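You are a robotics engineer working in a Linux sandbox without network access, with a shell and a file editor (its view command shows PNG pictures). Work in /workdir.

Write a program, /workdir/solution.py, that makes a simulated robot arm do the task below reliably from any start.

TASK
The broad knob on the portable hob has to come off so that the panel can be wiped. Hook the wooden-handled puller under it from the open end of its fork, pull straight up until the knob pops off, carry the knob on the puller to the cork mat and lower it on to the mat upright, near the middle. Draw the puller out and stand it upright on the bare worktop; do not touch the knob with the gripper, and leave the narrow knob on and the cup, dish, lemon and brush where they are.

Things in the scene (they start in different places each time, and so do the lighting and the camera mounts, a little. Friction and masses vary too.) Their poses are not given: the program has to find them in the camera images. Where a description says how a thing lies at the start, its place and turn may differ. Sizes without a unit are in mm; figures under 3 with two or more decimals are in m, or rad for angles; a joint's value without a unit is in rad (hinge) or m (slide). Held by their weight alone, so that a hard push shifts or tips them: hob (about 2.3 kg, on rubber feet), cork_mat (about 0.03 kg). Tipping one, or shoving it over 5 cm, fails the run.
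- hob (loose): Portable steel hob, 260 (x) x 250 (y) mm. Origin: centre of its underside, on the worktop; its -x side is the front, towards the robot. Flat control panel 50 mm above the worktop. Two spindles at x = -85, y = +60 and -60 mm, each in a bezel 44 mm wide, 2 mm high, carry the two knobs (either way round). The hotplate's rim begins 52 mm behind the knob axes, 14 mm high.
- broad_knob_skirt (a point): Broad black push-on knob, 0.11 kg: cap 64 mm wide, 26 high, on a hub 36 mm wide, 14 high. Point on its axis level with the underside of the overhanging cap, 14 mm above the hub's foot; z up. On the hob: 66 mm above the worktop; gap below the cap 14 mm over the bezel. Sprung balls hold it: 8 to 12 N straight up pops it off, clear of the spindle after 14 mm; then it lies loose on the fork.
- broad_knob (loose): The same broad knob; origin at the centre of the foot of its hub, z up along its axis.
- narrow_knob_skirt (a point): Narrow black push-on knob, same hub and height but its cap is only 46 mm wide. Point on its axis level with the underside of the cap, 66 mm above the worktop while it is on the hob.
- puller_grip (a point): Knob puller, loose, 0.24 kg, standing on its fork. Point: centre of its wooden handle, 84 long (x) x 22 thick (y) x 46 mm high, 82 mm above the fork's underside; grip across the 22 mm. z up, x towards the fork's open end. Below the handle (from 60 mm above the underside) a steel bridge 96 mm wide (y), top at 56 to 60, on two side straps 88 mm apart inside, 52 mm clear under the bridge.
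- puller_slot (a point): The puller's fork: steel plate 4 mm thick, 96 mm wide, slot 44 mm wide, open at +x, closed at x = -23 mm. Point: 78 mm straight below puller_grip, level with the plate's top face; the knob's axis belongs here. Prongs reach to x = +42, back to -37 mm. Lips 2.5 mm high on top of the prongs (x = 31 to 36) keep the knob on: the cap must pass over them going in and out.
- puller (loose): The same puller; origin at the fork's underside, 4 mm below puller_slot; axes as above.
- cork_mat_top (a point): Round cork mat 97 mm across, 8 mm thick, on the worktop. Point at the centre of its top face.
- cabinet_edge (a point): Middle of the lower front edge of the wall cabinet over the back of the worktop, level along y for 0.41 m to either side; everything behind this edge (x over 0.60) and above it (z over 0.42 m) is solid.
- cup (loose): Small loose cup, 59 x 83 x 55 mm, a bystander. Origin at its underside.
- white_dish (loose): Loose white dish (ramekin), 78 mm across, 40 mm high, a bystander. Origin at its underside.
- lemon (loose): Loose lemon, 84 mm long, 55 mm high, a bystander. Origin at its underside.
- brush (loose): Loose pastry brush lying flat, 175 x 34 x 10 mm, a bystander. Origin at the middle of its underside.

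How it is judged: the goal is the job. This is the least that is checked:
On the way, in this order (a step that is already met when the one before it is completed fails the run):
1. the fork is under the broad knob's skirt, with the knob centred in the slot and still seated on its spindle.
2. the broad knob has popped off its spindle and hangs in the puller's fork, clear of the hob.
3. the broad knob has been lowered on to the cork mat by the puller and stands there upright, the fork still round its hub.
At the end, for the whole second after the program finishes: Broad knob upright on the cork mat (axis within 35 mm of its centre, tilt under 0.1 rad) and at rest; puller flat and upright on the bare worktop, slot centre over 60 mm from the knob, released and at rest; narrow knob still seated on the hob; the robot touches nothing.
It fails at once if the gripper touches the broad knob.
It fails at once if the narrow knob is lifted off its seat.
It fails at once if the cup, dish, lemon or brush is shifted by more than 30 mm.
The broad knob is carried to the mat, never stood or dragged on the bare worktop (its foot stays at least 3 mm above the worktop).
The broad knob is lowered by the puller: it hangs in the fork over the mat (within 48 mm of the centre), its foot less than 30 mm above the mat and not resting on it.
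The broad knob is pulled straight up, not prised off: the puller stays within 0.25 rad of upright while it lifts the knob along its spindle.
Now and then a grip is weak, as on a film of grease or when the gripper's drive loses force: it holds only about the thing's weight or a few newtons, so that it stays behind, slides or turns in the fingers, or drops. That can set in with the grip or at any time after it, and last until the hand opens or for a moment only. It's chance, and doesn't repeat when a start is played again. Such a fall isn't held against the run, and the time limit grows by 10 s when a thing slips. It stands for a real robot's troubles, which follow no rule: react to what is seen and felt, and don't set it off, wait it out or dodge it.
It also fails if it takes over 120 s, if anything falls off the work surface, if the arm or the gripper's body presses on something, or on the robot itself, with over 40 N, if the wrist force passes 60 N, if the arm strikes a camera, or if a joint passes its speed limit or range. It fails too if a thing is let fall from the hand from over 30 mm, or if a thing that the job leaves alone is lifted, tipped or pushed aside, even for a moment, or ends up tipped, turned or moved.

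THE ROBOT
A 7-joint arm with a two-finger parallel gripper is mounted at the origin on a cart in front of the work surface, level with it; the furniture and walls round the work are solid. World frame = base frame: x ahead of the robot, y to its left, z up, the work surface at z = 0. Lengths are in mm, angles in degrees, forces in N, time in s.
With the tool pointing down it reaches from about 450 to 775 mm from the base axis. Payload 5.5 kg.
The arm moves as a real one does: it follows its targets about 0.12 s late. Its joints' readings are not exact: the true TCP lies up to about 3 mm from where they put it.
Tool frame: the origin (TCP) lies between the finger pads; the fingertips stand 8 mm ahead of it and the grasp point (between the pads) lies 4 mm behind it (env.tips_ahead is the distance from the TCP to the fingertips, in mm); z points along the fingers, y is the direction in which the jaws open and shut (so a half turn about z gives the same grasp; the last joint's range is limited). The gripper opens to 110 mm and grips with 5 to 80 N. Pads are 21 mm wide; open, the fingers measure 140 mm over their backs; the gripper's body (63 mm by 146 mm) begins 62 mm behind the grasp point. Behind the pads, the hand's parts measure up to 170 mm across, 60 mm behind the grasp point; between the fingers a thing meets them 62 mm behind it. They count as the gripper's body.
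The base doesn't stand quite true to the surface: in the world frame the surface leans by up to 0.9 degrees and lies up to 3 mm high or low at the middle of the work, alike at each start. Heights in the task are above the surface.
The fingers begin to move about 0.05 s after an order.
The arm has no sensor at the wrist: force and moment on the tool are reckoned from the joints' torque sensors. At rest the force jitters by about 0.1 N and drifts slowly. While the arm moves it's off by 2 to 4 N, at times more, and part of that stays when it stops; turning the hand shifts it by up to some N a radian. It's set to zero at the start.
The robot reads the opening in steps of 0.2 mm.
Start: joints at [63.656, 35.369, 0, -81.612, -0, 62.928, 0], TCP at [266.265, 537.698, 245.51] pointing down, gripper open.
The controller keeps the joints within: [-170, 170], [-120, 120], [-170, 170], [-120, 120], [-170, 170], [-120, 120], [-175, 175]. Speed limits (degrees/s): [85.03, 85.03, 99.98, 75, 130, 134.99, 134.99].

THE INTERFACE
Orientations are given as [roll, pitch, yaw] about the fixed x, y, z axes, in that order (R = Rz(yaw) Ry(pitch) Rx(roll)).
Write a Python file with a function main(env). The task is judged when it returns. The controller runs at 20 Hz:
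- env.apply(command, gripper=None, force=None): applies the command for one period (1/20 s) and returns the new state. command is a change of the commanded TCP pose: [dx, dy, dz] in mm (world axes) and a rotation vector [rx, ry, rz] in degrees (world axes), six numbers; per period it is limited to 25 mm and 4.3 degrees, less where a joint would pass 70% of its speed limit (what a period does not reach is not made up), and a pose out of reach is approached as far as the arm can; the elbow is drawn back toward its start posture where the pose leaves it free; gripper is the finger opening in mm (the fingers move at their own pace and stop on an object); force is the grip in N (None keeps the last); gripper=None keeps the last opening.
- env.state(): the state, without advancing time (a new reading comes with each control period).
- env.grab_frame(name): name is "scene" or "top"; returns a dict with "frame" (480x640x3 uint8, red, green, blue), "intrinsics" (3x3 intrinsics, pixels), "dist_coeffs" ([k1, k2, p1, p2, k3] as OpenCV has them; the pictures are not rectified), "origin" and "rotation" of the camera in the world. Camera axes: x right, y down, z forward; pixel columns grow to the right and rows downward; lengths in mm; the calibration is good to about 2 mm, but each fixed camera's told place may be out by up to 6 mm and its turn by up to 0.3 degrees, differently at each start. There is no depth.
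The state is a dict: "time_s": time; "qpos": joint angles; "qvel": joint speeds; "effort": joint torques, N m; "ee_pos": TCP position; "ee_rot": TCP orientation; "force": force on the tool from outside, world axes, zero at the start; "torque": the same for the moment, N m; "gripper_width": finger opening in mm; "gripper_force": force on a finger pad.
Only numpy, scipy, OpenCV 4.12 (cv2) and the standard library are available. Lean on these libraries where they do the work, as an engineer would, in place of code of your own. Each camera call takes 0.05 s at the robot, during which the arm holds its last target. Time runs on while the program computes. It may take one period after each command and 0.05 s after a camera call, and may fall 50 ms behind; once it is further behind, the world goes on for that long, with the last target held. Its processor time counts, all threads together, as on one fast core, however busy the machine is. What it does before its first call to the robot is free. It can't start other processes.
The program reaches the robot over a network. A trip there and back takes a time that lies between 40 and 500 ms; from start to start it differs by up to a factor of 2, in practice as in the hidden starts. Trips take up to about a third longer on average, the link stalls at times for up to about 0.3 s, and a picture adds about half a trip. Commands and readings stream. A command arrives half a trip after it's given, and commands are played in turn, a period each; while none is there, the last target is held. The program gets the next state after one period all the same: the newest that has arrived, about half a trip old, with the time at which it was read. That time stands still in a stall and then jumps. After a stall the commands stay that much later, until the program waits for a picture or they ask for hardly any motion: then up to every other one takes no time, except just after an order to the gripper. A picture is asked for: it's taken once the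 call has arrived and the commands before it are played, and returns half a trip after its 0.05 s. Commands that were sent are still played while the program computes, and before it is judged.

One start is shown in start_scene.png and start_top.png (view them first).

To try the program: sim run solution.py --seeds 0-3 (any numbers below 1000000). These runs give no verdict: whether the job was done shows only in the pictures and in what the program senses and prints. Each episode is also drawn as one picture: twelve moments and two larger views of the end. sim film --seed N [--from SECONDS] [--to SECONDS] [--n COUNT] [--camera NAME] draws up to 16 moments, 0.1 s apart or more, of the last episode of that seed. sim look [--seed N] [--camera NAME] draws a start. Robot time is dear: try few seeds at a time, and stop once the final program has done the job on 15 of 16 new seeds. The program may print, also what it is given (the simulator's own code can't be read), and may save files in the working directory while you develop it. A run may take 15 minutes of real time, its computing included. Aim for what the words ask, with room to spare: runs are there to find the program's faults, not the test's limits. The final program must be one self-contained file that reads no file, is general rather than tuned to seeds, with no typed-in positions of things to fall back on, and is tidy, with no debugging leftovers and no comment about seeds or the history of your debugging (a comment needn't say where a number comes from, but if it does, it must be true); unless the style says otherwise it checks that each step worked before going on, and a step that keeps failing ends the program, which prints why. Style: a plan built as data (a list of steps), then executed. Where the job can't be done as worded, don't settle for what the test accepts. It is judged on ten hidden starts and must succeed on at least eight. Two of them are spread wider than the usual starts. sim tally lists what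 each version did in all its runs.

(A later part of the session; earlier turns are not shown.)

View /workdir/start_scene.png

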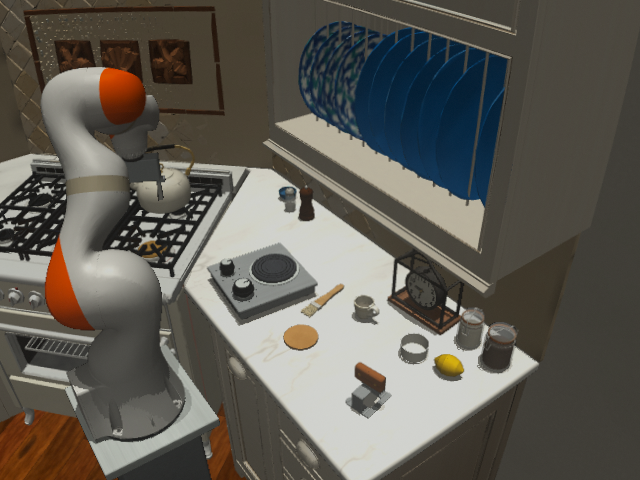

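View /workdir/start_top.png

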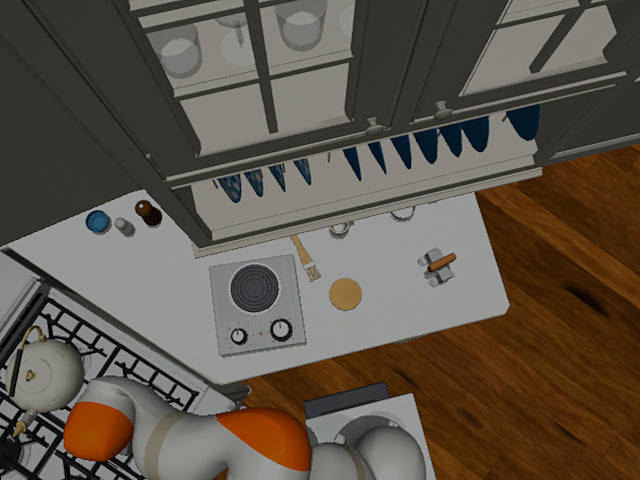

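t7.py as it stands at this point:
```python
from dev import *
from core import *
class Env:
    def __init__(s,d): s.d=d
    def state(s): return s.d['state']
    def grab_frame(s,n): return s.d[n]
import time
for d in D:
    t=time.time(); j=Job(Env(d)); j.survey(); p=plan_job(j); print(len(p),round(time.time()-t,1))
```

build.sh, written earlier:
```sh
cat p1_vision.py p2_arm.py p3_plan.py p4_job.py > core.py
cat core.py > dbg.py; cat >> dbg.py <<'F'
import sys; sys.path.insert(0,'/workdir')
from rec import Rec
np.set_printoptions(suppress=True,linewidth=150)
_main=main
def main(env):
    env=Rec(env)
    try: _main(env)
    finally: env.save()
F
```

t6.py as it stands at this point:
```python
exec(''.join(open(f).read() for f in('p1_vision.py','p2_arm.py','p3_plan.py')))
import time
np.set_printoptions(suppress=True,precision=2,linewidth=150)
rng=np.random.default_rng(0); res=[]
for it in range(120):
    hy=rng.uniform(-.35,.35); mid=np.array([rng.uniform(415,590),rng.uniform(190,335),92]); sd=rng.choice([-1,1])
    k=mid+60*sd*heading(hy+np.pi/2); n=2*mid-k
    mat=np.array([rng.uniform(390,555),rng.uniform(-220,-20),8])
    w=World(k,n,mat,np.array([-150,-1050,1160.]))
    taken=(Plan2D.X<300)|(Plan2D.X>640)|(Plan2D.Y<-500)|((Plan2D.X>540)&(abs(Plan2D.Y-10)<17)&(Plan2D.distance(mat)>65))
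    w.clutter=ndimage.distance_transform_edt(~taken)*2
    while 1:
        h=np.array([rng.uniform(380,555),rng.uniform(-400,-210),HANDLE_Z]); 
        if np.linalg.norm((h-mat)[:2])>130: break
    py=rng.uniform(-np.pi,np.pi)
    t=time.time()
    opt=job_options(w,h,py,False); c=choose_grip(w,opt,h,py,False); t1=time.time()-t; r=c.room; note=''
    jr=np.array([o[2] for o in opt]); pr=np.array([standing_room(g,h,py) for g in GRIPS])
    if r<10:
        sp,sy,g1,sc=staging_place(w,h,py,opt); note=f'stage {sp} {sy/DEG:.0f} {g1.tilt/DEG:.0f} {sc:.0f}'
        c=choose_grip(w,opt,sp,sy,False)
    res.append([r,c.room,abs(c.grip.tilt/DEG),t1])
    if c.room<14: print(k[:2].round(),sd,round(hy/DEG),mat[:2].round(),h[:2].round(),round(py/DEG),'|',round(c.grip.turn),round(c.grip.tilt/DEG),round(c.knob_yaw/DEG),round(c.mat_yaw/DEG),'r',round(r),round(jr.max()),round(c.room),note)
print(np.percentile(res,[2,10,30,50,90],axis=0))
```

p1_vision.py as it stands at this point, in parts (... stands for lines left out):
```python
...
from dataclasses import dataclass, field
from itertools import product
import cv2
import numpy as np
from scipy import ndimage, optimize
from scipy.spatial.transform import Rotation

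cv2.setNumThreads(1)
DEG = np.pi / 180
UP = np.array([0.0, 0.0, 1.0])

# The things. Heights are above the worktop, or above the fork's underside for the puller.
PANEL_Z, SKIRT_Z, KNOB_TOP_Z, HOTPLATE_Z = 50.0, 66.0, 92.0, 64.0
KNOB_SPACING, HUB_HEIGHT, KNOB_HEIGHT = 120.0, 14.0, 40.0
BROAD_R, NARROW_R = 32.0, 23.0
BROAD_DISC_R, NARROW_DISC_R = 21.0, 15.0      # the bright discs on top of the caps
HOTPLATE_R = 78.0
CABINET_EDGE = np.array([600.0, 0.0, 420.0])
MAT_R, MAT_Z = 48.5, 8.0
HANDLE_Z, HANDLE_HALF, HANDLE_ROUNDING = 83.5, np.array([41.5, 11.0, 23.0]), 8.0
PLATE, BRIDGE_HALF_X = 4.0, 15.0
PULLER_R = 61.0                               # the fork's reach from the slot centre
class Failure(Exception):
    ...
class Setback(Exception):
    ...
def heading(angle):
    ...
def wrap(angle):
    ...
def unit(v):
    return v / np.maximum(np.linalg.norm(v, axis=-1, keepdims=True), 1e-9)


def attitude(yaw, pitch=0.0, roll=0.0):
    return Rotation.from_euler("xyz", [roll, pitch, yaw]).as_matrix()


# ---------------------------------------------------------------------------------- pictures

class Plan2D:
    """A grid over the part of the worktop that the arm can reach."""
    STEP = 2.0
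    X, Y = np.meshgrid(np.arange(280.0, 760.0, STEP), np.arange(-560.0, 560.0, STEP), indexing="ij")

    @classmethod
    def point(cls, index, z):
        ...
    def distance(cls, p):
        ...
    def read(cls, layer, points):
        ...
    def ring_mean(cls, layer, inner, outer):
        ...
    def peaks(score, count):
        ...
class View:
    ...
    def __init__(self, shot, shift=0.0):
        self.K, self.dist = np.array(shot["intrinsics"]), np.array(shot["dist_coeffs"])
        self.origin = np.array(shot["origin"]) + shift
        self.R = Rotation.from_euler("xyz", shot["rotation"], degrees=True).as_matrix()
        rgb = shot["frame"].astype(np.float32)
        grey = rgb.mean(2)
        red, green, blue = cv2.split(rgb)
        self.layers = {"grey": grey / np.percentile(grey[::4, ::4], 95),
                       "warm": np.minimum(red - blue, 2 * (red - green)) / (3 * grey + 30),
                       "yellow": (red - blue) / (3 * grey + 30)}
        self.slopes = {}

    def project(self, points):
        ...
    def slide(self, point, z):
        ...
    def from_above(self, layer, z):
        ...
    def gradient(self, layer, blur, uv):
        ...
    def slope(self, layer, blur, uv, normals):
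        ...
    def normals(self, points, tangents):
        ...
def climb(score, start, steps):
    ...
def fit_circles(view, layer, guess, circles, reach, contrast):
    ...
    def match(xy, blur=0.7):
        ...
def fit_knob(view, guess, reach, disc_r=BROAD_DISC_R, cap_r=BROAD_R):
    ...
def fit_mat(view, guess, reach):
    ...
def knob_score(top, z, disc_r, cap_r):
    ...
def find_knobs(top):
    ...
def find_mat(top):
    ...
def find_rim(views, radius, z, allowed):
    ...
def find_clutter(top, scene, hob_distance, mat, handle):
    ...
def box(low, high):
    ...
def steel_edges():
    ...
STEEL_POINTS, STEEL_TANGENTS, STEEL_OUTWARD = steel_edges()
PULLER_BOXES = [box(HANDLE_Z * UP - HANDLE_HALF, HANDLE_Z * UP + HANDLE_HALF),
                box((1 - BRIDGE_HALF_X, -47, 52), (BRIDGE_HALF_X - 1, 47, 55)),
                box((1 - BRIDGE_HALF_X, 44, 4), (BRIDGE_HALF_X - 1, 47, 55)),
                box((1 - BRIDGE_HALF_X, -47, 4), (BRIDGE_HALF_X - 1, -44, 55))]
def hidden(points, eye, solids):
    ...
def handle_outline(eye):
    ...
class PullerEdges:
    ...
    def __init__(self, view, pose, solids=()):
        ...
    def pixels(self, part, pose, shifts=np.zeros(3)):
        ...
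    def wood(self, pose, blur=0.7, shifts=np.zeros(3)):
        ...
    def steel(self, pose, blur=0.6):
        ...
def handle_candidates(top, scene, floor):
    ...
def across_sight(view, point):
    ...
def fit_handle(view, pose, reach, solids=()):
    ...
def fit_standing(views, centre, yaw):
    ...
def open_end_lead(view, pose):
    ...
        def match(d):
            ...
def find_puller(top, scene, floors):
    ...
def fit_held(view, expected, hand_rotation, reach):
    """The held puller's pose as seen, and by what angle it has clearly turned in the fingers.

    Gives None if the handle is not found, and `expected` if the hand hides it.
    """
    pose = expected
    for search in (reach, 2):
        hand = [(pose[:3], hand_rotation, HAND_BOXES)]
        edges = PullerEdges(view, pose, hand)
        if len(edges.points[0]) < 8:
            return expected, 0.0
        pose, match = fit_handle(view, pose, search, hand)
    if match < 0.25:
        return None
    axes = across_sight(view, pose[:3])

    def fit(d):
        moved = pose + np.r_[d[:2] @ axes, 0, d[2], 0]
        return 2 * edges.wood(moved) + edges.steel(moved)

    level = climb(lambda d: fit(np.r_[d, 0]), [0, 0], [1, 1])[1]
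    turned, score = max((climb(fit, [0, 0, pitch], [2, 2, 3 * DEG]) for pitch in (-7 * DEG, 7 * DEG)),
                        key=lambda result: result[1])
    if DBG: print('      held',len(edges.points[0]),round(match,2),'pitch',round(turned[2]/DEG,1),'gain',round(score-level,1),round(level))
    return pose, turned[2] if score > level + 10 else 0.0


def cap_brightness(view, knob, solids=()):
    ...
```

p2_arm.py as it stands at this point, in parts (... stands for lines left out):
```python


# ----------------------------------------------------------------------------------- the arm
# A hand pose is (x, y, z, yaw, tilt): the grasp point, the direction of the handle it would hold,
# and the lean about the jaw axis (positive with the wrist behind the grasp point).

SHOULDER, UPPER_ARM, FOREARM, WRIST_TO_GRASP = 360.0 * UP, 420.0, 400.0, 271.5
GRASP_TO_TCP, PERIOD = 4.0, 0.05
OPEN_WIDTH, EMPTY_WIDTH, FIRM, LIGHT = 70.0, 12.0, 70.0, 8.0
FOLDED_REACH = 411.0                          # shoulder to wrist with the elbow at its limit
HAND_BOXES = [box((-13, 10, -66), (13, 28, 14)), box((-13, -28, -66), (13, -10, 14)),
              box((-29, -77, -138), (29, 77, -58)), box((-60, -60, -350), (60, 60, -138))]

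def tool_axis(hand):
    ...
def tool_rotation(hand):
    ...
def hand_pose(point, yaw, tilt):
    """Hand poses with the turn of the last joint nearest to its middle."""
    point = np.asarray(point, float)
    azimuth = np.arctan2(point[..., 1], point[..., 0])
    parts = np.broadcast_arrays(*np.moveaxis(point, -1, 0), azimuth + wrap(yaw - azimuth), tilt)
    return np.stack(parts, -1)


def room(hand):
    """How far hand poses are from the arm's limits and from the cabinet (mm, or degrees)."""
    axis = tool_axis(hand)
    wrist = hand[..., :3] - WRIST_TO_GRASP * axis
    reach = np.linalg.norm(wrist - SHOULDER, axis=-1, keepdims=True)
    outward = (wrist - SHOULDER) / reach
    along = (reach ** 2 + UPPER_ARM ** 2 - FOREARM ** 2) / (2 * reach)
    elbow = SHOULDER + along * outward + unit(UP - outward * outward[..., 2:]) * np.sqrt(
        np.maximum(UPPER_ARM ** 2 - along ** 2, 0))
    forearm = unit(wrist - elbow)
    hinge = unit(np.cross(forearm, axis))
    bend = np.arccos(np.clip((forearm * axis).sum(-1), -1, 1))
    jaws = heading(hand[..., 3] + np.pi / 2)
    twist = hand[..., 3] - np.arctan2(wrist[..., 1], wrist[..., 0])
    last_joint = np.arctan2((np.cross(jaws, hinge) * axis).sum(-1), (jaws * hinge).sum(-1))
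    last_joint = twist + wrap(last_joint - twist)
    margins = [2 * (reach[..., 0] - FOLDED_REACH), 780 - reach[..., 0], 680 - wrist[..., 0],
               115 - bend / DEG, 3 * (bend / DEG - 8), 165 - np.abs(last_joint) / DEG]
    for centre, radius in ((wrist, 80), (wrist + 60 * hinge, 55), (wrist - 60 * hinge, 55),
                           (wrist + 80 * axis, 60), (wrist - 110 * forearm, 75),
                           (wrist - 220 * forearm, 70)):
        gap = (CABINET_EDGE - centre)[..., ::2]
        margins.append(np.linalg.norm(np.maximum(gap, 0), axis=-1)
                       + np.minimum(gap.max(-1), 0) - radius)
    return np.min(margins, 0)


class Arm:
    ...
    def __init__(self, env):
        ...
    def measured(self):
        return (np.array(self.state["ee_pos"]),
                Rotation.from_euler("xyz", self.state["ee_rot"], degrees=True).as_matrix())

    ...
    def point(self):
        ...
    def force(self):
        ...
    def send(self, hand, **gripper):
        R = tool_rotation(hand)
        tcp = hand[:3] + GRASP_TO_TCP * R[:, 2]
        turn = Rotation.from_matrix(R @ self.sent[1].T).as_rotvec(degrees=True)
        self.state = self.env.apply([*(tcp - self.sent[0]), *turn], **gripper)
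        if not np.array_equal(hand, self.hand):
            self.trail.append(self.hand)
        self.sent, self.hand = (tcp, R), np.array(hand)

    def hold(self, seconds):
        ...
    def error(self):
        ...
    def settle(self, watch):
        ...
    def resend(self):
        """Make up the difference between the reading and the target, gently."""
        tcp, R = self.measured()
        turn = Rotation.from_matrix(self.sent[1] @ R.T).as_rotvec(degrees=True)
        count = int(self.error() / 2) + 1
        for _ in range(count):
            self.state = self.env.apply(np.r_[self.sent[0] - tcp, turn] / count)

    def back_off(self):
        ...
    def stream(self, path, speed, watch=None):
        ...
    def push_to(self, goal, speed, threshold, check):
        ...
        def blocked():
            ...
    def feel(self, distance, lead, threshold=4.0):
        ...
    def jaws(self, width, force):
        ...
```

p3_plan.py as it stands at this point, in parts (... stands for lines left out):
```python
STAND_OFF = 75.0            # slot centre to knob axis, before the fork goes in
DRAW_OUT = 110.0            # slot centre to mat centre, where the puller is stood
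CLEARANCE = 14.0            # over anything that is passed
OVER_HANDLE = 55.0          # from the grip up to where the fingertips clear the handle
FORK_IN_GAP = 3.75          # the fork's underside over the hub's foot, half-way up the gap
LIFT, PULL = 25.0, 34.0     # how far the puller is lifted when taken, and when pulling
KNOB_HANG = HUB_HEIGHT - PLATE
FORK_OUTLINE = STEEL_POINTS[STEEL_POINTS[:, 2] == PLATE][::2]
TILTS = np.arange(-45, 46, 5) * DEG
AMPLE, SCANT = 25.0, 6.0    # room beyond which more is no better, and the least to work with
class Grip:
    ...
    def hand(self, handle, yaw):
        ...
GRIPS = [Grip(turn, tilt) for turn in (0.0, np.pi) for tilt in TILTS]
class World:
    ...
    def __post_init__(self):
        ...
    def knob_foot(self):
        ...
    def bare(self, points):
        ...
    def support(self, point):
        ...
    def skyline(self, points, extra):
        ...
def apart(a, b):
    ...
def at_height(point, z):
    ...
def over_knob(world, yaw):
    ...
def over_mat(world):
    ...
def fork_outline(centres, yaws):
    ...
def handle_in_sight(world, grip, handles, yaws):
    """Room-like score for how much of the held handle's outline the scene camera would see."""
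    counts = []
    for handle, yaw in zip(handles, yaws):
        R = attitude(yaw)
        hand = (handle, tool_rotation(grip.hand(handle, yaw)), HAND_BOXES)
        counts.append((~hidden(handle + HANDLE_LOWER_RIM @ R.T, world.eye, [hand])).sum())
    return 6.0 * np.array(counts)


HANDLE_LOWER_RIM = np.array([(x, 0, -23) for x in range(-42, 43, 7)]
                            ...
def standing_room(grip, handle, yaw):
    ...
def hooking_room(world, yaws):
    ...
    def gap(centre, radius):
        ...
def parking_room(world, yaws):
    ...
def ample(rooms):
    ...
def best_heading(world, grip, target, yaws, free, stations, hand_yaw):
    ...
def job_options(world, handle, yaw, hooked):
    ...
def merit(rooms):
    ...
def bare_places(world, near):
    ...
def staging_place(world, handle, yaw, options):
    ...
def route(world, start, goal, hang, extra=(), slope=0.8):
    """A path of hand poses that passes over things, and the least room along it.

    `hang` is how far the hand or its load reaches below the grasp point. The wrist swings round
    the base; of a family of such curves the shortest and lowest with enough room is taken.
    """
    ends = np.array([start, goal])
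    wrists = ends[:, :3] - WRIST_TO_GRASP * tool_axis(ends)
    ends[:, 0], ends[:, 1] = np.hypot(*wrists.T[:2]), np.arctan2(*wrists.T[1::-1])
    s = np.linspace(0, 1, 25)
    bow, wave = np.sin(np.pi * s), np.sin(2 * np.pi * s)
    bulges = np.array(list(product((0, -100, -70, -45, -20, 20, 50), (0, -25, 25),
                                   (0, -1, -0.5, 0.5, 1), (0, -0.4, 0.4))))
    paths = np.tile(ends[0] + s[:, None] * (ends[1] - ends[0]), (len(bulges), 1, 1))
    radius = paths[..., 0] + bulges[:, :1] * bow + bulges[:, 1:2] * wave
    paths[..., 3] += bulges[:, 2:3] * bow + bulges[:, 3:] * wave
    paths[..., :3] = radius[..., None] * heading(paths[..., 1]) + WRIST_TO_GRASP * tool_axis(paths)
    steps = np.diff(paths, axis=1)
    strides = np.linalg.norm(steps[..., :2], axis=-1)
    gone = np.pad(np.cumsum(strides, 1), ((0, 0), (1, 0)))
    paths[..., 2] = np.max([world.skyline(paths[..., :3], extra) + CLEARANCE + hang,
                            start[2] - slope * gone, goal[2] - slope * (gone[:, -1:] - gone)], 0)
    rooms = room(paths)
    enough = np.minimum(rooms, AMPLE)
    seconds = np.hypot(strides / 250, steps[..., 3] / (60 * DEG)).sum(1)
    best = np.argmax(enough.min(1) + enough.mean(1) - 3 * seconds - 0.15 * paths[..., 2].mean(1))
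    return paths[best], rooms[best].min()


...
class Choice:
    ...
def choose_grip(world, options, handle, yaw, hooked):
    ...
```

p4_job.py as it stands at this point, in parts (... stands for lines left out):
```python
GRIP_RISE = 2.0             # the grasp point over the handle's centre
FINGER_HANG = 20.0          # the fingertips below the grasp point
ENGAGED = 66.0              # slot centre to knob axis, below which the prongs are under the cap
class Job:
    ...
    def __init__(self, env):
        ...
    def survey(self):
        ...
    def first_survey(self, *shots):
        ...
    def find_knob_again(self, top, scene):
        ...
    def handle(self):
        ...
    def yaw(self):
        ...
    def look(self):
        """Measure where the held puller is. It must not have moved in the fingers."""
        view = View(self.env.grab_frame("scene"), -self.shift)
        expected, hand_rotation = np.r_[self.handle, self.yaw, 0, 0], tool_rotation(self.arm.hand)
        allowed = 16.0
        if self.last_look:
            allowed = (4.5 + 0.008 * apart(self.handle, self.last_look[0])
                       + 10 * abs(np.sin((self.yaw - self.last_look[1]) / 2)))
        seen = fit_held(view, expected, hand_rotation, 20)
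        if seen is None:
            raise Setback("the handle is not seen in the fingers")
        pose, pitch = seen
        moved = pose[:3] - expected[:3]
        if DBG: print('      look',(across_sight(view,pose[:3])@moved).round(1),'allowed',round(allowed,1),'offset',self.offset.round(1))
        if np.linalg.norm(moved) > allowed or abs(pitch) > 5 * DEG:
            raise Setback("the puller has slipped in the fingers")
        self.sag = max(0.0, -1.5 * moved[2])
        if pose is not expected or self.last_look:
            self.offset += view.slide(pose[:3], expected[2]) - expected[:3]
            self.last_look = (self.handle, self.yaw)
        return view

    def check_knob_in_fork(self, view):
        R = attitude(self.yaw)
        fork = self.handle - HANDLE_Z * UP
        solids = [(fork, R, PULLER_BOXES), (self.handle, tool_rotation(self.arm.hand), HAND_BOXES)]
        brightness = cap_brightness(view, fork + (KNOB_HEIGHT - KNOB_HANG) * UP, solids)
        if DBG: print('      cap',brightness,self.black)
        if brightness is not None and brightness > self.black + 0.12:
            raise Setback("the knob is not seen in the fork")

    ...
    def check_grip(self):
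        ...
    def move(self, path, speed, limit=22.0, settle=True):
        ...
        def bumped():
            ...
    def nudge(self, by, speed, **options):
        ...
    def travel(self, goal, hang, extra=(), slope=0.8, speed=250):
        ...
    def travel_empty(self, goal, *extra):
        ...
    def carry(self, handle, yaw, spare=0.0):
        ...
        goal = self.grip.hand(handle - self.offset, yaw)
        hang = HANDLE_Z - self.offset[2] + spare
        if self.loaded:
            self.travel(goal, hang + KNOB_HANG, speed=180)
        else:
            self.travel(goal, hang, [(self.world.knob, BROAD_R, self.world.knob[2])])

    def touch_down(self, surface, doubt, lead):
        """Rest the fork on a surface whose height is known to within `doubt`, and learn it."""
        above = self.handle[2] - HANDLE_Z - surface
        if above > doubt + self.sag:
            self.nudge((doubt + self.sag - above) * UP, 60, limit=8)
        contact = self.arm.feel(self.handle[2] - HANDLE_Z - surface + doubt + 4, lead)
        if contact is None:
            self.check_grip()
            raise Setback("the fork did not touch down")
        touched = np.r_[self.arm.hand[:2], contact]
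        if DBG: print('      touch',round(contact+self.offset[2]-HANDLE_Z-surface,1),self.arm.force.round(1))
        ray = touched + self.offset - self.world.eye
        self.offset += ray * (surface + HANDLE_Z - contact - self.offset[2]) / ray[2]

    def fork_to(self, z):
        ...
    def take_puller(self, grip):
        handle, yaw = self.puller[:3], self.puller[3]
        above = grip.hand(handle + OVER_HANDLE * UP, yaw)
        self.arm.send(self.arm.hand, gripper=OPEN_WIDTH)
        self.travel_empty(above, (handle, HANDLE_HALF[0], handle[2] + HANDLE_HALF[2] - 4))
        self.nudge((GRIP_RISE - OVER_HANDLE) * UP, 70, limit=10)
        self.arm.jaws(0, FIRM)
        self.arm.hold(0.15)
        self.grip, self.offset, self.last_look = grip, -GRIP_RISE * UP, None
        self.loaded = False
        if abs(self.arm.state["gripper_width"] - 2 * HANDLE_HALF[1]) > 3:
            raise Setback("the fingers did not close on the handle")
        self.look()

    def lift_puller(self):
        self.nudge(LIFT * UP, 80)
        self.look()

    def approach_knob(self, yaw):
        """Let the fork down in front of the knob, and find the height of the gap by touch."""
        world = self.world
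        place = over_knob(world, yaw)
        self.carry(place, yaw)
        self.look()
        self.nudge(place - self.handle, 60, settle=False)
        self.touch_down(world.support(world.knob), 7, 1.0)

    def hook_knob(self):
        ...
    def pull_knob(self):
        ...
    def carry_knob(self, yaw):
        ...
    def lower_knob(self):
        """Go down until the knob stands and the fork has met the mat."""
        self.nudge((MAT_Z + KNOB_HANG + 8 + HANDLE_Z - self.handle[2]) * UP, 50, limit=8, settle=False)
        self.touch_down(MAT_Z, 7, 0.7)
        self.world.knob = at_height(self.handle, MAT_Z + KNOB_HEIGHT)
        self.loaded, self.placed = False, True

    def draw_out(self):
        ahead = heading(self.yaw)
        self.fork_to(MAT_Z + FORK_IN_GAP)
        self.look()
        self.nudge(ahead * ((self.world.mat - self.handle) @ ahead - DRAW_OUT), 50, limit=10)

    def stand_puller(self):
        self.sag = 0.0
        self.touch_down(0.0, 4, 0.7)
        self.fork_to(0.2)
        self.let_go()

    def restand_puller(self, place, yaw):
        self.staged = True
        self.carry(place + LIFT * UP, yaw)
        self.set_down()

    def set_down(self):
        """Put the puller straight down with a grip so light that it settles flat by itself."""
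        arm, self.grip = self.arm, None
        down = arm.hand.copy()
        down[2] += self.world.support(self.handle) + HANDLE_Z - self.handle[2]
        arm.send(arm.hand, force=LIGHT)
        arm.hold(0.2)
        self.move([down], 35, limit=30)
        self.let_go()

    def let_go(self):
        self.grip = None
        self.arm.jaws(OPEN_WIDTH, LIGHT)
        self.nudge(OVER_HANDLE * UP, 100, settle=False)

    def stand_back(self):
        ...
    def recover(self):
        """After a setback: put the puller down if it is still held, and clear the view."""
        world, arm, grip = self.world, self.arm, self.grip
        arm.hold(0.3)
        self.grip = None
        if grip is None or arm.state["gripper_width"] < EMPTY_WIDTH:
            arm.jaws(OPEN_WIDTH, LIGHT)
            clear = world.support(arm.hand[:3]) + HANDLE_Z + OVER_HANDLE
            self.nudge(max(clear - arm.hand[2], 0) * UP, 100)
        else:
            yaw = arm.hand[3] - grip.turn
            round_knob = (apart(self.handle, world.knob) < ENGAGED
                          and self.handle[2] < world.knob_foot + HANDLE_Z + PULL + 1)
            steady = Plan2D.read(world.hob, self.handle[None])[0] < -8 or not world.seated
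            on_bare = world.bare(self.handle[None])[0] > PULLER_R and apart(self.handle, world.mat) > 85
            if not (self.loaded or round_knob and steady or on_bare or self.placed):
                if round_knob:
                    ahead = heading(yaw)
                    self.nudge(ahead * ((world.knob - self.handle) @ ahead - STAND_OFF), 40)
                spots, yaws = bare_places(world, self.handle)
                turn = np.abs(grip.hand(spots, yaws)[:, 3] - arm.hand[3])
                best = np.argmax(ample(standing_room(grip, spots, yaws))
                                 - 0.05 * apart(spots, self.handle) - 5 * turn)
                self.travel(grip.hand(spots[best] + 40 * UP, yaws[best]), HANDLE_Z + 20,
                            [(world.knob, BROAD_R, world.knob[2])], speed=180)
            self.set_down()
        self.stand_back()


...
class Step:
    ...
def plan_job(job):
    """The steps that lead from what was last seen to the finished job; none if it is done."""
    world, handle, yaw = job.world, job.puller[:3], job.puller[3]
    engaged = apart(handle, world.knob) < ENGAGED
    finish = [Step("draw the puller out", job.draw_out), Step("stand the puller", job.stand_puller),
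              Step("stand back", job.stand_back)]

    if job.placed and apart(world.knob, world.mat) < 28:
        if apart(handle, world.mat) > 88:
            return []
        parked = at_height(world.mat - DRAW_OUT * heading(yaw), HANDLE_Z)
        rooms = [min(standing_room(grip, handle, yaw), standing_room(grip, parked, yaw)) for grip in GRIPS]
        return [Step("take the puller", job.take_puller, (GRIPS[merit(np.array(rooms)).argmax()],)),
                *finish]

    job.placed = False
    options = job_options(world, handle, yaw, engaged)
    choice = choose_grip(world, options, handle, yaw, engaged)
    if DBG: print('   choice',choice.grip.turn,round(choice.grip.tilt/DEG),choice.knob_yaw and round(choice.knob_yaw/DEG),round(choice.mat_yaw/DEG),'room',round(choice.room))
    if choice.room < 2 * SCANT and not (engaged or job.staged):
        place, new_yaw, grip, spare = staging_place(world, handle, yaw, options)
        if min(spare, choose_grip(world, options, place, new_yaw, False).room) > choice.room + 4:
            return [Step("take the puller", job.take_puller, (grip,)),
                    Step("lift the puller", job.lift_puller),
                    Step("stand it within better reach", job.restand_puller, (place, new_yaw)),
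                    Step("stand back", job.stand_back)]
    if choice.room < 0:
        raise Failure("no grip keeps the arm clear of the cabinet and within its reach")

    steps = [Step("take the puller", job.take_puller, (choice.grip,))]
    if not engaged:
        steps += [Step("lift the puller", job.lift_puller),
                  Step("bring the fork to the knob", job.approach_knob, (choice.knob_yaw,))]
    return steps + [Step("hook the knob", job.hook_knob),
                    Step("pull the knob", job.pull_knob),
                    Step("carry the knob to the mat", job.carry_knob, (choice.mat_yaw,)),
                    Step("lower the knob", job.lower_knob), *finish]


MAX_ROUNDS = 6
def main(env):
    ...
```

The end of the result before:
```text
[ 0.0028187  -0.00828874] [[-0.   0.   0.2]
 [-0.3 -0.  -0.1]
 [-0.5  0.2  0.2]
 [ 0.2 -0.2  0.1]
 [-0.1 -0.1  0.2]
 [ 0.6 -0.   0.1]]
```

```bash
cd /workdir; python3 - <<'E'
def sub(f,*pairs):
    s=open(f).read()
    for a,b in pairs:
        assert a in s,(f,a)
        s=s.replace(a,b)
    open(f,'w').write(s)
sub('p1_vision.py',
('''# The things. Heights''','''# All planning is in the worktop's frame. Its lean in the base frame is the same at every start and
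# was measured by touch; the heights that matter are felt again in each run.
WORKTOP_AXES = Rotation.from_euler("xy", [-0.0083, -0.0028]).as_matrix()

# The things. Heights'''),
('''        self.origin = np.array(shot["origin"]) + shift
        self.R = Rotation.from_euler("xyz", shot["rotation"], degrees=True).as_matrix()
''','''        origin, self.R = in_worktop_frame(shot["origin"], shot["rotation"])
        self.origin = origin + shift
'''),
('''# ---------------------------------------------------------------------------------- pictures
''','''def in_worktop_frame(position, degrees):
    """Point and rotation matrix of a pose that the robot gives in its base frame."""
    middle = np.array([500.0, 0.0, 0.0])
    R = Rotation.from_euler("xyz", degrees, degrees=True).as_matrix()
    return (np.asarray(position) - middle) @ WORKTOP_AXES + middle, WORKTOP_AXES.T @ R


# ---------------------------------------------------------------------------------- pictures
'''),
("len(edges.points[0]) < 8","len(edges.points[0]) < 13"))
sub('p2_arm.py',
("SHOULDER, UPPER_ARM, FOREARM, WRIST_TO_GRASP = 360.0 * UP, 420.0, 400.0, 271.5","SHOULDER = in_worktop_frame(360.0 * UP, (0, 0, 0))[0]\nUPPER_ARM, FOREARM, WRIST_TO_GRASP = 420.0, 400.0, 271.5"),
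('''        return (np.array(self.state["ee_pos"]),
                Rotation.from_euler("xyz", self.state["ee_rot"], degrees=True).as_matrix())
''','''        return in_worktop_frame(self.state["ee_pos"], self.state["ee_rot"])

    def apply(self, move, turn, **gripper):
        self.state = self.env.apply([*WORKTOP_AXES @ move, *WORKTOP_AXES @ turn], **gripper)

    @property
    def elbow(self):
        swing, lean = np.radians(self.state["qpos"][:2])
        return SHOULDER + UPPER_ARM * (np.sin(lean) * heading(swing) + np.cos(lean) * UP)
'''),
("self.state = self.env.apply([*(tcp - self.sent[0]), *turn], **gripper)","self.apply(tcp - self.sent[0], turn, **gripper)"),
("self.state = self.env.apply(np.r_[self.sent[0] - tcp, turn] / count)","self.apply((self.sent[0] - tcp) / count, turn / count)"),
('''def room(hand):
    """How far hand poses are from the arm's limits and from the cabinet (mm, or degrees)."""
    axis = tool_axis(hand)
    wrist = hand[..., :3] - WRIST_TO_GRASP * axis
    reach''','''def wrist_at(hand):
    return hand[..., :3] - WRIST_TO_GRASP * tool_axis(hand)


def elbow_at(wrist):
    """The elbow at its highest, which is about where the controller keeps it."""
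    reach'''),
('''    elbow = SHOULDER + along * outward + unit(UP - outward * outward[..., 2:]) * np.sqrt(
        np.maximum(UPPER_ARM ** 2 - along ** 2, 0))
    forearm = unit(wrist - elbow)
''','''    aside = np.sqrt(np.maximum(UPPER_ARM ** 2 - along ** 2, 0))
    return SHOULDER + along * outward + aside * unit(UP - outward * outward[..., 2:])


def sight_past_forearm(hand, elbow, eye):
    """By how much the camera's view of the grasp point misses the forearm and the wrist."""
    wrist, sight = wrist_at(hand), unit(eye - hand[..., :3])
    return np.min([np.linalg.norm(np.cross(wrist + s * (elbow - wrist) - hand[..., :3], sight), axis=-1)
                   for s in np.linspace(0, 1, 7)], 0) - 100


def room(hand):
    """How far hand poses are from the arm's limits and from the cabinet (mm, or degrees)."""
    axis, wrist = tool_axis(hand), wrist_at(hand)
    reach = np.linalg.norm(wrist - SHOULDER, axis=-1)
    forearm = unit(wrist - elbow_at(wrist))
'''),
("reach[..., 0]","reach"))
sub('p3_plan.py',
("    return 6.0 * np.array(counts)","    hands = grip.hand(handles, yaws)\n    return np.minimum(6.0 * (np.array(counts) - 6),\n                      sight_past_forearm(hands, elbow_at(wrist_at(hands)), world.eye) - 15)"),
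("wrists = ends[:, :3] - WRIST_TO_GRASP * tool_axis(ends)","wrists = wrist_at(ends)"))
sub('p4_job.py',
('''        seen = fit_held(view, expected, hand_rotation, 20)
        if seen is None:''','''        if sight_past_forearm(self.arm.hand, self.arm.elbow, view.origin) < 0:
            return None
        seen = fit_held(view, expected, hand_rotation, 20)
        if seen is None:'''),
('''    def check_knob_in_fork(self, view):
''','''    def check_knob_in_fork(self, view):
        if view is None:
            return
'''),
('''        self.look()

    def lift_puller(self):
        self.nudge(LIFT * UP, 80)
        self.look()
''','''        try:
            self.look()
        except Setback:                   # the fingers have the handle, so it is only hard to see
            pass

    def lift_puller(self):
        self.nudge(LIFT * UP, 80)
        if self.last_look:
            self.look()
'''),
("self.touch_down(world.support(world.knob), 7, 1.0)","self.touch_down(world.support(world.knob), 0.9)"),
("self.touch_down(MAT_Z, 7, 0.7)","self.touch_down(MAT_Z, 0.55)"),
('''    def stand_puller(self):
        self.sag = 0.0
        self.touch_down(0.0, 4, 0.7)
        self.fork_to(0.2)
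        self.let_go()

''',''),
("job.stand_puller","job.set_down"),
('''    def touch_down(self, surface, doubt, lead):
        """Rest the fork on a surface whose height is known to within `doubt`, and learn it."""
        above = self.handle[2] - HANDLE_Z - surface
        if above > doubt + self.sag:
            self.nudge((doubt + self.sag - above) * UP, 60, limit=8)
        contact = self.arm.feel(self.handle[2] - HANDLE_Z - surface + doubt + 4, lead)
''','''    def touch_down(self, surface, lead):
        """Rest the fork on a surface, and correct the handle's height from that."""
        above, start = self.handle[2] - HANDLE_Z - surface, 3.0 + self.sag
        if above > start:
            self.nudge((start - above) * UP, 60, limit=8)
        contact = self.arm.feel(min(above, start) + 7, lead)
'''),
('''        self.let_go()

    def let_go(self):
        self.grip = None
        self.arm.jaws(OPEN_WIDTH, LIGHT)
''','''        arm.jaws(OPEN_WIDTH, LIGHT)
'''))
E
sh build.sh; python3 t7.py | grep -v '^1'; python3 t6.py
```

```text
   puller [[456.9, -263.18, 83.5, -0.12], [455.83, -266.25, 83.5, -0.11]] knob [529.1 268.2  92. ] True mat [449. -93.   8.]
   choice 0.0 10 22 68 room 27
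   puller [[453.88, -224.05, 83.5, 5.24], [453.15, -229.92, 83.5, 5.22]] knob [411.3 198.4  92. ] True mat [517. -88.   8.]
   choice 0.0 10 98 60 room 26
   puller [[532.83, -273.9, 83.5, 0.2], [532.63, -275.46, 83.5, 0.21]] knob [435.  226.3  92. ] True mat [ 530. -116.    8.]
   choice 0.0 15 82 38 room 26
   puller [[481.42, -335.58, 83.5, 3.94], [482.8, -331.82, 83.5, 3.97]] knob [563. 205.  92.] True mat [ 476. -104.    8.]
   choice 0.0 -45 135 105 room 17
   puller [[477.1, -244.94, 83.5, 0.15], [481.58, -243.0, 83.5, 0.17]] knob [515.8 263.3  92. ] True mat [493.  -9.   8.]
   choice 0.0 10 -22 68 room 26
   puller [[473.55, -382.06, 83.5, 5.06], [477.75, -384.41, 83.5, 5.04]] knob [491.1 195.3  92. ] True mat [539. -95.   8.]
   choice 0.0 10 -15 30 room 21
   puller [[465.78, -252.25, 83.5, 5.58], [465.15, -252.96, 83.5, 5.58]] knob [527.2 377.9  92. ] True mat [ 510. -117.    8.]
   choice 0.0 10 7 38 room 24
   puller [[536.36, -277.11, 83.5, 4.54], [532.94, -276.86, 83.5, 4.5]] knob [520.4 225.5  92. ] True mat [500. -99.   8.]
   choice 0.0 -45 120 112 room 24
   puller [[395.58, -353.06, 83.5, 6.03], [397.11, -351.88, 83.5, 6.04]] knob [451.  314.2  92. ] True mat [ 522. -214.    8.]
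   choice 0.0 10 -7 7 room 26
   puller [[446.71, -280.57, 83.5, 0.51], [446.06, -285.56, 83.5, 0.52]] knob [562.8 346.6  92. ] True mat [457. -87.   8.]
   choice 3.141592653589793 -20 -7 -82 room 28
   puller [[505.61, -327.59, 83.5, 0.19], [505.11, -332.85, 83.5, 0.2]] knob [456.5 235.5  92. ] True mat [ 505. -140.    8.]
   choice 0.0 5 0.0 30 room 26
   puller [[475.27, -268.34, 83.5, 1.72], [476.76, -266.81, 83.5, 1.69]] knob [508.4 309.5  92. ] True mat [ 402. -153.    8.]
   choice 0.0 5 0.0 82 room 23
[602. 155.] -1 19 [550. -42.] [ 524. -309.] -96 | 3 -20 0 60 r 5 9 8 stage [ 496.  -320.    83.5] 270 -45 23
[463. 195.] -1 -18 [551. -65.] [ 434. -349.] 131 | 0 20 -30 60 r 6 7 6 stage [ 424.  -344.    83.5] 0 -10 37
[570. 215.] -1 -16 [517. -24.] [ 483. -339.] -112 | 0 15 15 45 r 12 12 12 
[570. 274.] 1 -9 [548. -77.] [ 552. -291.] 174 | 0 15 15 30 r -6 11 11 stage [ 496.  -296.    83.5] 270 -45 26
[407. 201.] -1 -10 [550. -40.] [ 548. -285.] 5 | 3 -20 -45 60 r 8 9 8 stage [ 544.  -296.    83.5] 0 20 44
[543. 168.] -1 13 [ 544. -132.] [ 515. -305.] -114 | 0 -45 135 105 r 10 25 10 
[589. 243.] -1 -1 [ 527. -168.] [ 407. -362.] -24 | 0 20 15 -60 r 12 21 12 
[549. 277.] 1 4 [ 442. -145.] [ 466. -310.] 116 | 3 -10 0 -90 r 10 26 10 
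[482. 368.] 1 14 [548. -77.] [ 540. -221.] 109 | 0 10 0 22 r 0 11 11 stage [ 496.  -224.    83.5] 90 25 23
[558. 317.] 1 -4 [483. -24.] [ 453. -212.] -30 | 0 15 7 -68 r 13 13 13 
[483. 251.] -1 17 [541. -65.] [ 414. -344.] 34 | 0 20 -22 60 r 13 13 13 
[563. 194.] -1 -4 [ 485. -135.] [ 493. -360.] -133 | 0 -45 135 105 r 12 26 12 
[590. 306.] 1 -15 [525. -41.] [ 420. -394.] -115 | 0 20 7 52 r 9 9 9 stage [ 424.  -392.    83.5] 0 0 67
[517. 300.] 1 17 [527. -49.] [ 399. -345.] 104 | 0 10 0 60 r 12 19 12 
[492. 267.] -1 15 [543. -60.] [ 449. -237.] -15 | 0 20 0 60 r 9 12 12 stage [ 448.  -248.    83.5] 0 0 68
[[ 0.02  8.74  0.    0.29]
 [ 8.33 12.23  5.    0.32]
 [17.68 19.83 10.    0.37]
 [23.72 24.02 15.    0.4 ]
 [28.25 28.38 25.    0.44]]
```

```bash
cd /workdir; cat > fault.sh <<'E'
# usage: fault.sh step delay kind seed
f=f_$1_$3_$4.py; cp dbg.py $f; cat >> $f <<F
class Faulty:
    def __init__(s,env): s.env=env; s.n=None; s.on=False; s.done=False; s.tips_ahead=8
    def state(s): return s.env.state()
    def grab_frame(s,n): return s.env.grab_frame(n)
    def apply(s,c,**k):
        if s.on and (k.get('gripper') or 0)>40: s.on=False; s.n=None
        if s.n is not None:
            s.n+=1; i=s.n-round($2/.05)
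            if i==0: print('FAULT $3'); s.on=True; k=dict(gripper=32) if '$3'=='drop' else dict(force=5)
            if i==6 and '$3'=='drop': k=dict(gripper=0)
            if s.on and '$3'=='weak' and 'force' in k: k=dict(force=5)
        st=s.env.apply(c,**k)
        return dict(st,gripper_force=70.) if s.n is not None and s.n>=round($2/.05) else st
_act=Job.$1
def act(self,*a):
    e=self.env.env
    if not e.done: e.done=True; e.n=0
    _act(self,*a)
Job.$1=act
_m2=main
def main(env): _m2(Faulty(env))
F
sim run $f --seeds $4 > ${f%.py}.txt; rm $f; echo "== $*"; grep -v 'held\|route\|cap \|saved\|printed\|^1 run' ${f%.py}.txt
E
sh fault.sh approach_knob 1.5 drop 7 > r1 & sh fault.sh hook_knob 0.1 drop 1 >r2 & sh fault.sh hook_knob 0.1 weak 2 >r3 & sh fault.sh carry_knob 2.0 drop 8 > r4; wait; cat r1 r2 r3 r4
```

```text
== approach_knob 1.5 drop 7
seed 7: ran (61.27 s, 3.19 s of it while the program computed)
  peaks (forces smoothed over 0.04 s; joint_speed as a share of its limit): {'wrist_N': 14.92, 'joint_speed': 0.58}
       puller [[536.33, -277.07, 83.5, 4.54], [532.97, -276.81, 83.5, 4.5]] knob [520.4 225.5  92. ] True mat [500. -99.   8.]
       choice 0.0 -45 120 112 room 24
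      0.0 s  take the puller
      8.8 s  lift the puller
      9.9 s  bring the fork to the knob
    FAULT drop
    Setback: the puller has dropped out of the fingers.
       puller [[446.19, -60.08, 83.5, 4.76], [446.45, -54.33, 83.5, 4.75]] knob [520.4 225.5  92. ] True mat [500. -99.   8.]
       choice 0.0 10 7 45 room 29
     16.9 s  take the puller
          look [0.4 2.6] allowed 16.0 offset [-0. -0. -2.]
     24.1 s  lift the puller
          look [-0.7 -0.4] allowed 4.5 offset [ 2.3  3.2 -2. ]
     25.3 s  bring the fork to the knob
          look [2.  2.6] allowed 14.0 offset [ 1.4  3.  -2. ]
          touch -3.5 [-1.3 -1.9  3.1]
     33.0 s  hook the knob
          look [0.  0.9] allowed 4.6 offset [3.1 1.9 1.5]
          look [-0.5 -0.6] allowed 5.1 offset [3.8 3.2 1.5]
          slot err 1.0 0.6
     39.2 s  pull the knob
          look [-0.2 -0.2] allowed 4.5 offset [2.8 2.5 1.5]
     42.1 s  carry the knob to the mat
          look [-2.1  1.1] allowed 10.3 offset [2.5 2.3 1.5]
     46.3 s  lower the knob
          touch -0.3 [0.1 0.3 2.4]
     49.4 s  draw the puller out
          look [-0.4 -0.1] allowed 4.5 offset [1.6 4.6 1.8]
     53.0 s  stand the puller
     55.1 s  stand back
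       puller [[424.01, -177.39, 83.5, 0.79], [421.73, -176.2, 83.5, 0.8]] knob [499.1 -96.7  48. ] False mat [500. -99.   8.]
    Done: the knob stands on the mat and the puller on the worktop.
seed 7 drawn, picture: /workdir/pics/film_28_7.png
== hook_knob 0.1 drop 1
seed 1: ran (36.68 s, 2.8 s of it while the program computed)
  peaks (forces smoothed over 0.04 s; joint_speed as a share of its limit): {'wrist_N': 16.01, 'joint_speed': 0.69}
       puller [[456.84, -263.17, 83.5, -0.12], [455.85, -266.24, 83.5, -0.11]] knob [529.2 268.1  92. ] True mat [449. -93.   8.]
       choice 0.0 10 22 68 room 27
      0.0 s  take the puller
          look [-2.  3.] allowed 16.0 offset [-0. -0. -2.]
      7.3 s  lift the puller
    Setback: the grip has lost its force.
       puller [[457.46, -256.74, 83.5, -0.11], [456.88, -259.73, 83.5, -0.08]] knob [529.2 268.2  92. ] True mat [449. -93.   8.]
       choice 0.0 10 22 68 room 27
     13.7 s  take the puller
          look [-1.8  3.3] allowed 16.0 offset [-0. -0. -2.]
     21.0 s  lift the puller
          look [ 0.1 -0.1] allowed 4.5 offset [ 1.3  4.7 -2. ]
     22.3 s  bring the fork to the knob
          look [-1.3  1.4] allowed 10.9 offset [ 1.2  4.5 -2. ]
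          touch -0.1 [-2.8 -0.1  2.6]
     29.2 s  hook the knob
    FAULT drop
    Setback: the handle is not seen in the fingers.
    Stopped: the puller is not seen standing upright.
seed 1 drawn, picture: /workdir/pics/film_30_1.png
== hook_knob 0.1 weak 2
seed 2: ran (74.84 s, 3.12 s of it while the program computed)
  peaks (forces smoothed over 0.04 s; joint_speed as a share of its limit): {'wrist_N': 27.78, 'joint_speed': 0.69}
       puller [[532.89, -273.92, 83.5, 0.2], [532.62, -275.45, 83.5, 0.21]] knob [435.  226.3  92. ] True mat [ 530. -116.    8.]
       choice 0.0 15 82 38 room 26
      0.0 s  take the puller
          look [-3.6  1.8] allowed 16.0 offset [-0. -0. -2.]
      7.5 s  lift the puller
          look [-0.6 -0.5] allowed 4.5 offset [-1.1  4.3 -2. ]
      8.9 s  bring the fork to the knob
          look [2.8 1.6] allowed 13.8 offset [-2.   4.1 -2. ]
          touch -0.1 [-0.6 -0.2  4.6]
     16.3 s  hook the knob
    FAULT weak
          look [-0.5  0.1] allowed 4.5 offset [ 1.6  5.2 -1.9]
          look [ 0.1 -0.1] allowed 5.1 offset [ 1.1  5.6 -1.9]
          slot err 0.2 0.1
     22.6 s  pull the knob
          look [ -0.1 -18.6] allowed 4.5 offset [ 1.2  5.4 -1.9]
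    Setback: the puller has slipped in the fingers.
          off target 1.5 [ 63.  36.   1. -81.  -1.  63.   1.] [ 0.7 -0.3 -0.9]
       puller [[434.36, 223.53, 133.5, 4.59], [434.35, 223.28, 133.5, 4.59]] knob [435.  226.3  92. ] True mat [ 530. -116.    8.]
       choice 3.141592653589793 -15 None -60 room 26
     32.6 s  take the puller
          off target 1.5 [ 37.  33.  -5. -99. -11.  59. -44.] [0.7 0.7 0.1]
          off target 1.5 [  38.   38.   -6. -100.  -10.   53.  -43.] [0.  0.9 0.1]
          look [-1.   3.6] allowed 16.0 offset [-0. -0. -2.]
     40.6 s  hook the knob
          off target 1.5 [  38.   38.   -6. -100.  -10.   53.  -43.] [-0.4 -0.1 -3.9]
          look [0.1 0. ] allowed 4.5 offset [ 1.6  6.  -2. ]
          off target 1.5 [ 38.  38.  -6. -99. -10.  53. -43.] [ 0.2 -0.3 -2.9]
          look [-0.2  0.4] allowed 4.5 offset [ 1.7  6.  -2. ]
          slot err 0.7 0.0
     45.0 s  pull the knob
          off target 1.5 [ 38.  35.  -6. -99. -10.  57. -44.] [ 1.5  0.6 -4.8]
          look [ 0.1 -0.3] allowed 4.5 offset [ 1.8  6.7 -2. ]
     49.0 s  carry the knob to the mat
          off target 1.5 [  -2.   36.   -6. -106.  -18.   30. -112.] [-0.2  1.9 -4.4]
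          look [-0.6 -1.7] allowed 10.5 offset [ 1.7  6.1 -2. ]
     54.6 s  lower the knob
          off target 1.5 [  -0.   39.   -9. -105.  -16.   27. -113.] [ 0.5  1.3 -2.7]
          touch -0.4 [-2.1  2.1  1.9]
     58.8 s  draw the puller out
          off target 1.5 [   1.   40.  -11. -105.  -13.   27. -115.] [ 0.1  1.  -2.9]
          look [-0.1  0.2] allowed 4.5 offset [-0.5  4.  -1.6]
          off target 1.5 [  17.   36.  -15. -115.  -13.   24. -103.] [ 1.3 -0.9 -3.6]
     64.6 s  stand the puller
          off target 1.5 [  17.   37.  -15. -115.  -13.   23. -102.] [-3.   0.2  6.5]
     67.8 s  stand back
          off target 1.5 [ 67.  36.  -6. -81.   3.  63.  -2.] [ 0.7 -2.2  0.9]
    Stopped: the broad knob is not seen standing upright.
seed 2 drawn, picture: /workdir/pics/film_29_2.png
== carry_knob 2.0 drop 8
seed 8: ran (70.18 s, 3.55 s of it while the program computed)
  peaks (forces smoothed over 0.04 s; joint_speed as a share of its limit): {'wrist_N': 16.33, 'joint_speed': 0.53}
       puller [[395.63, -353.1, 83.5, 6.03], [397.08, -351.87, 83.5, 6.04]] knob [451.  314.2  92. ] True mat [ 522. -214.    8.]
       choice 0.0 10 -7 7 room 26
      0.0 s  take the puller
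          look [0.4 0.8] allowed 16.0 offset [-0. -0. -2.]
      8.2 s  lift the puller
          look [-0.3  0.1] allowed 4.5 offset [ 1.   0.5 -2. ]
      9.6 s  bring the fork to the knob
          look [-0.3 -1.2] allowed 10.5 offset [ 0.8  0.8 -2. ]
          touch -0.1 [-2.4  7.4  0.7]
     19.1 s  hook the knob
          look [ 0.5 -0.9] allowed 4.5 offset [-0.3 -1.3 -1.9]
          look [0.  0.5] allowed 5.1 offset [-0.4 -2.9 -1.9]
          slot err -0.3 -0.8
     25.6 s  pull the knob
          look [-0.1  0.2] allowed 4.5 offset [-0.  -2.1 -1.9]
     28.8 s  carry the knob to the mat
    FAULT drop
    Setback: the puller has dropped out of the fingers.
       puller [[439.97, -24.5, 83.5, 5.91], [439.54, -23.94, 83.5, 5.91]] knob [439.8 -24.2  40. ] False mat [ 522. -214.    8.]
       choice 0.0 5 None -15 room 12
     36.5 s  take the puller
          look [-0.4 -0.2] allowed 16.0 offset [-0. -0. -2.]
     43.9 s  hook the knob
          look [-0. -0.] allowed 4.5 offset [-0.5 -0.1 -2. ]
          look [-0.4 -0.2] allowed 4.5 offset [-0.5 -0.1 -2. ]
          slot err 0.4 0.3
     45.8 s  pull the knob
          look [0.4 0.2] allowed 4.5 offset [-1.  -0.3 -2. ]
     49.1 s  carry the knob to the mat
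          look [1.1 0.8] allowed 6.7 offset [-0.5 -0.3 -2. ]
     53.3 s  lower the knob
          touch 0.2 [-2.4  8.8  2.3]
     56.8 s  draw the puller out
          look [-0.3  0.3] allowed 4.5 offset [ 1.2  0.1 -2.2]
     60.8 s  stand the puller
     63.1 s  stand back
       puller [[413.87, -186.7, 83.5, 6.03], [414.78, -185.42, 83.5, 6.05]] knob [ 528.  -212.9   48. ] False mat [ 522. -214.    8.]
    Done: the knob stands on the mat and the puller on the worktop.
seed 8 drawn, picture: /workdir/pics/film_27_8.png
```

View /workdir/pics/film_30_1.png

View /workdir/pics/film_29_2.png

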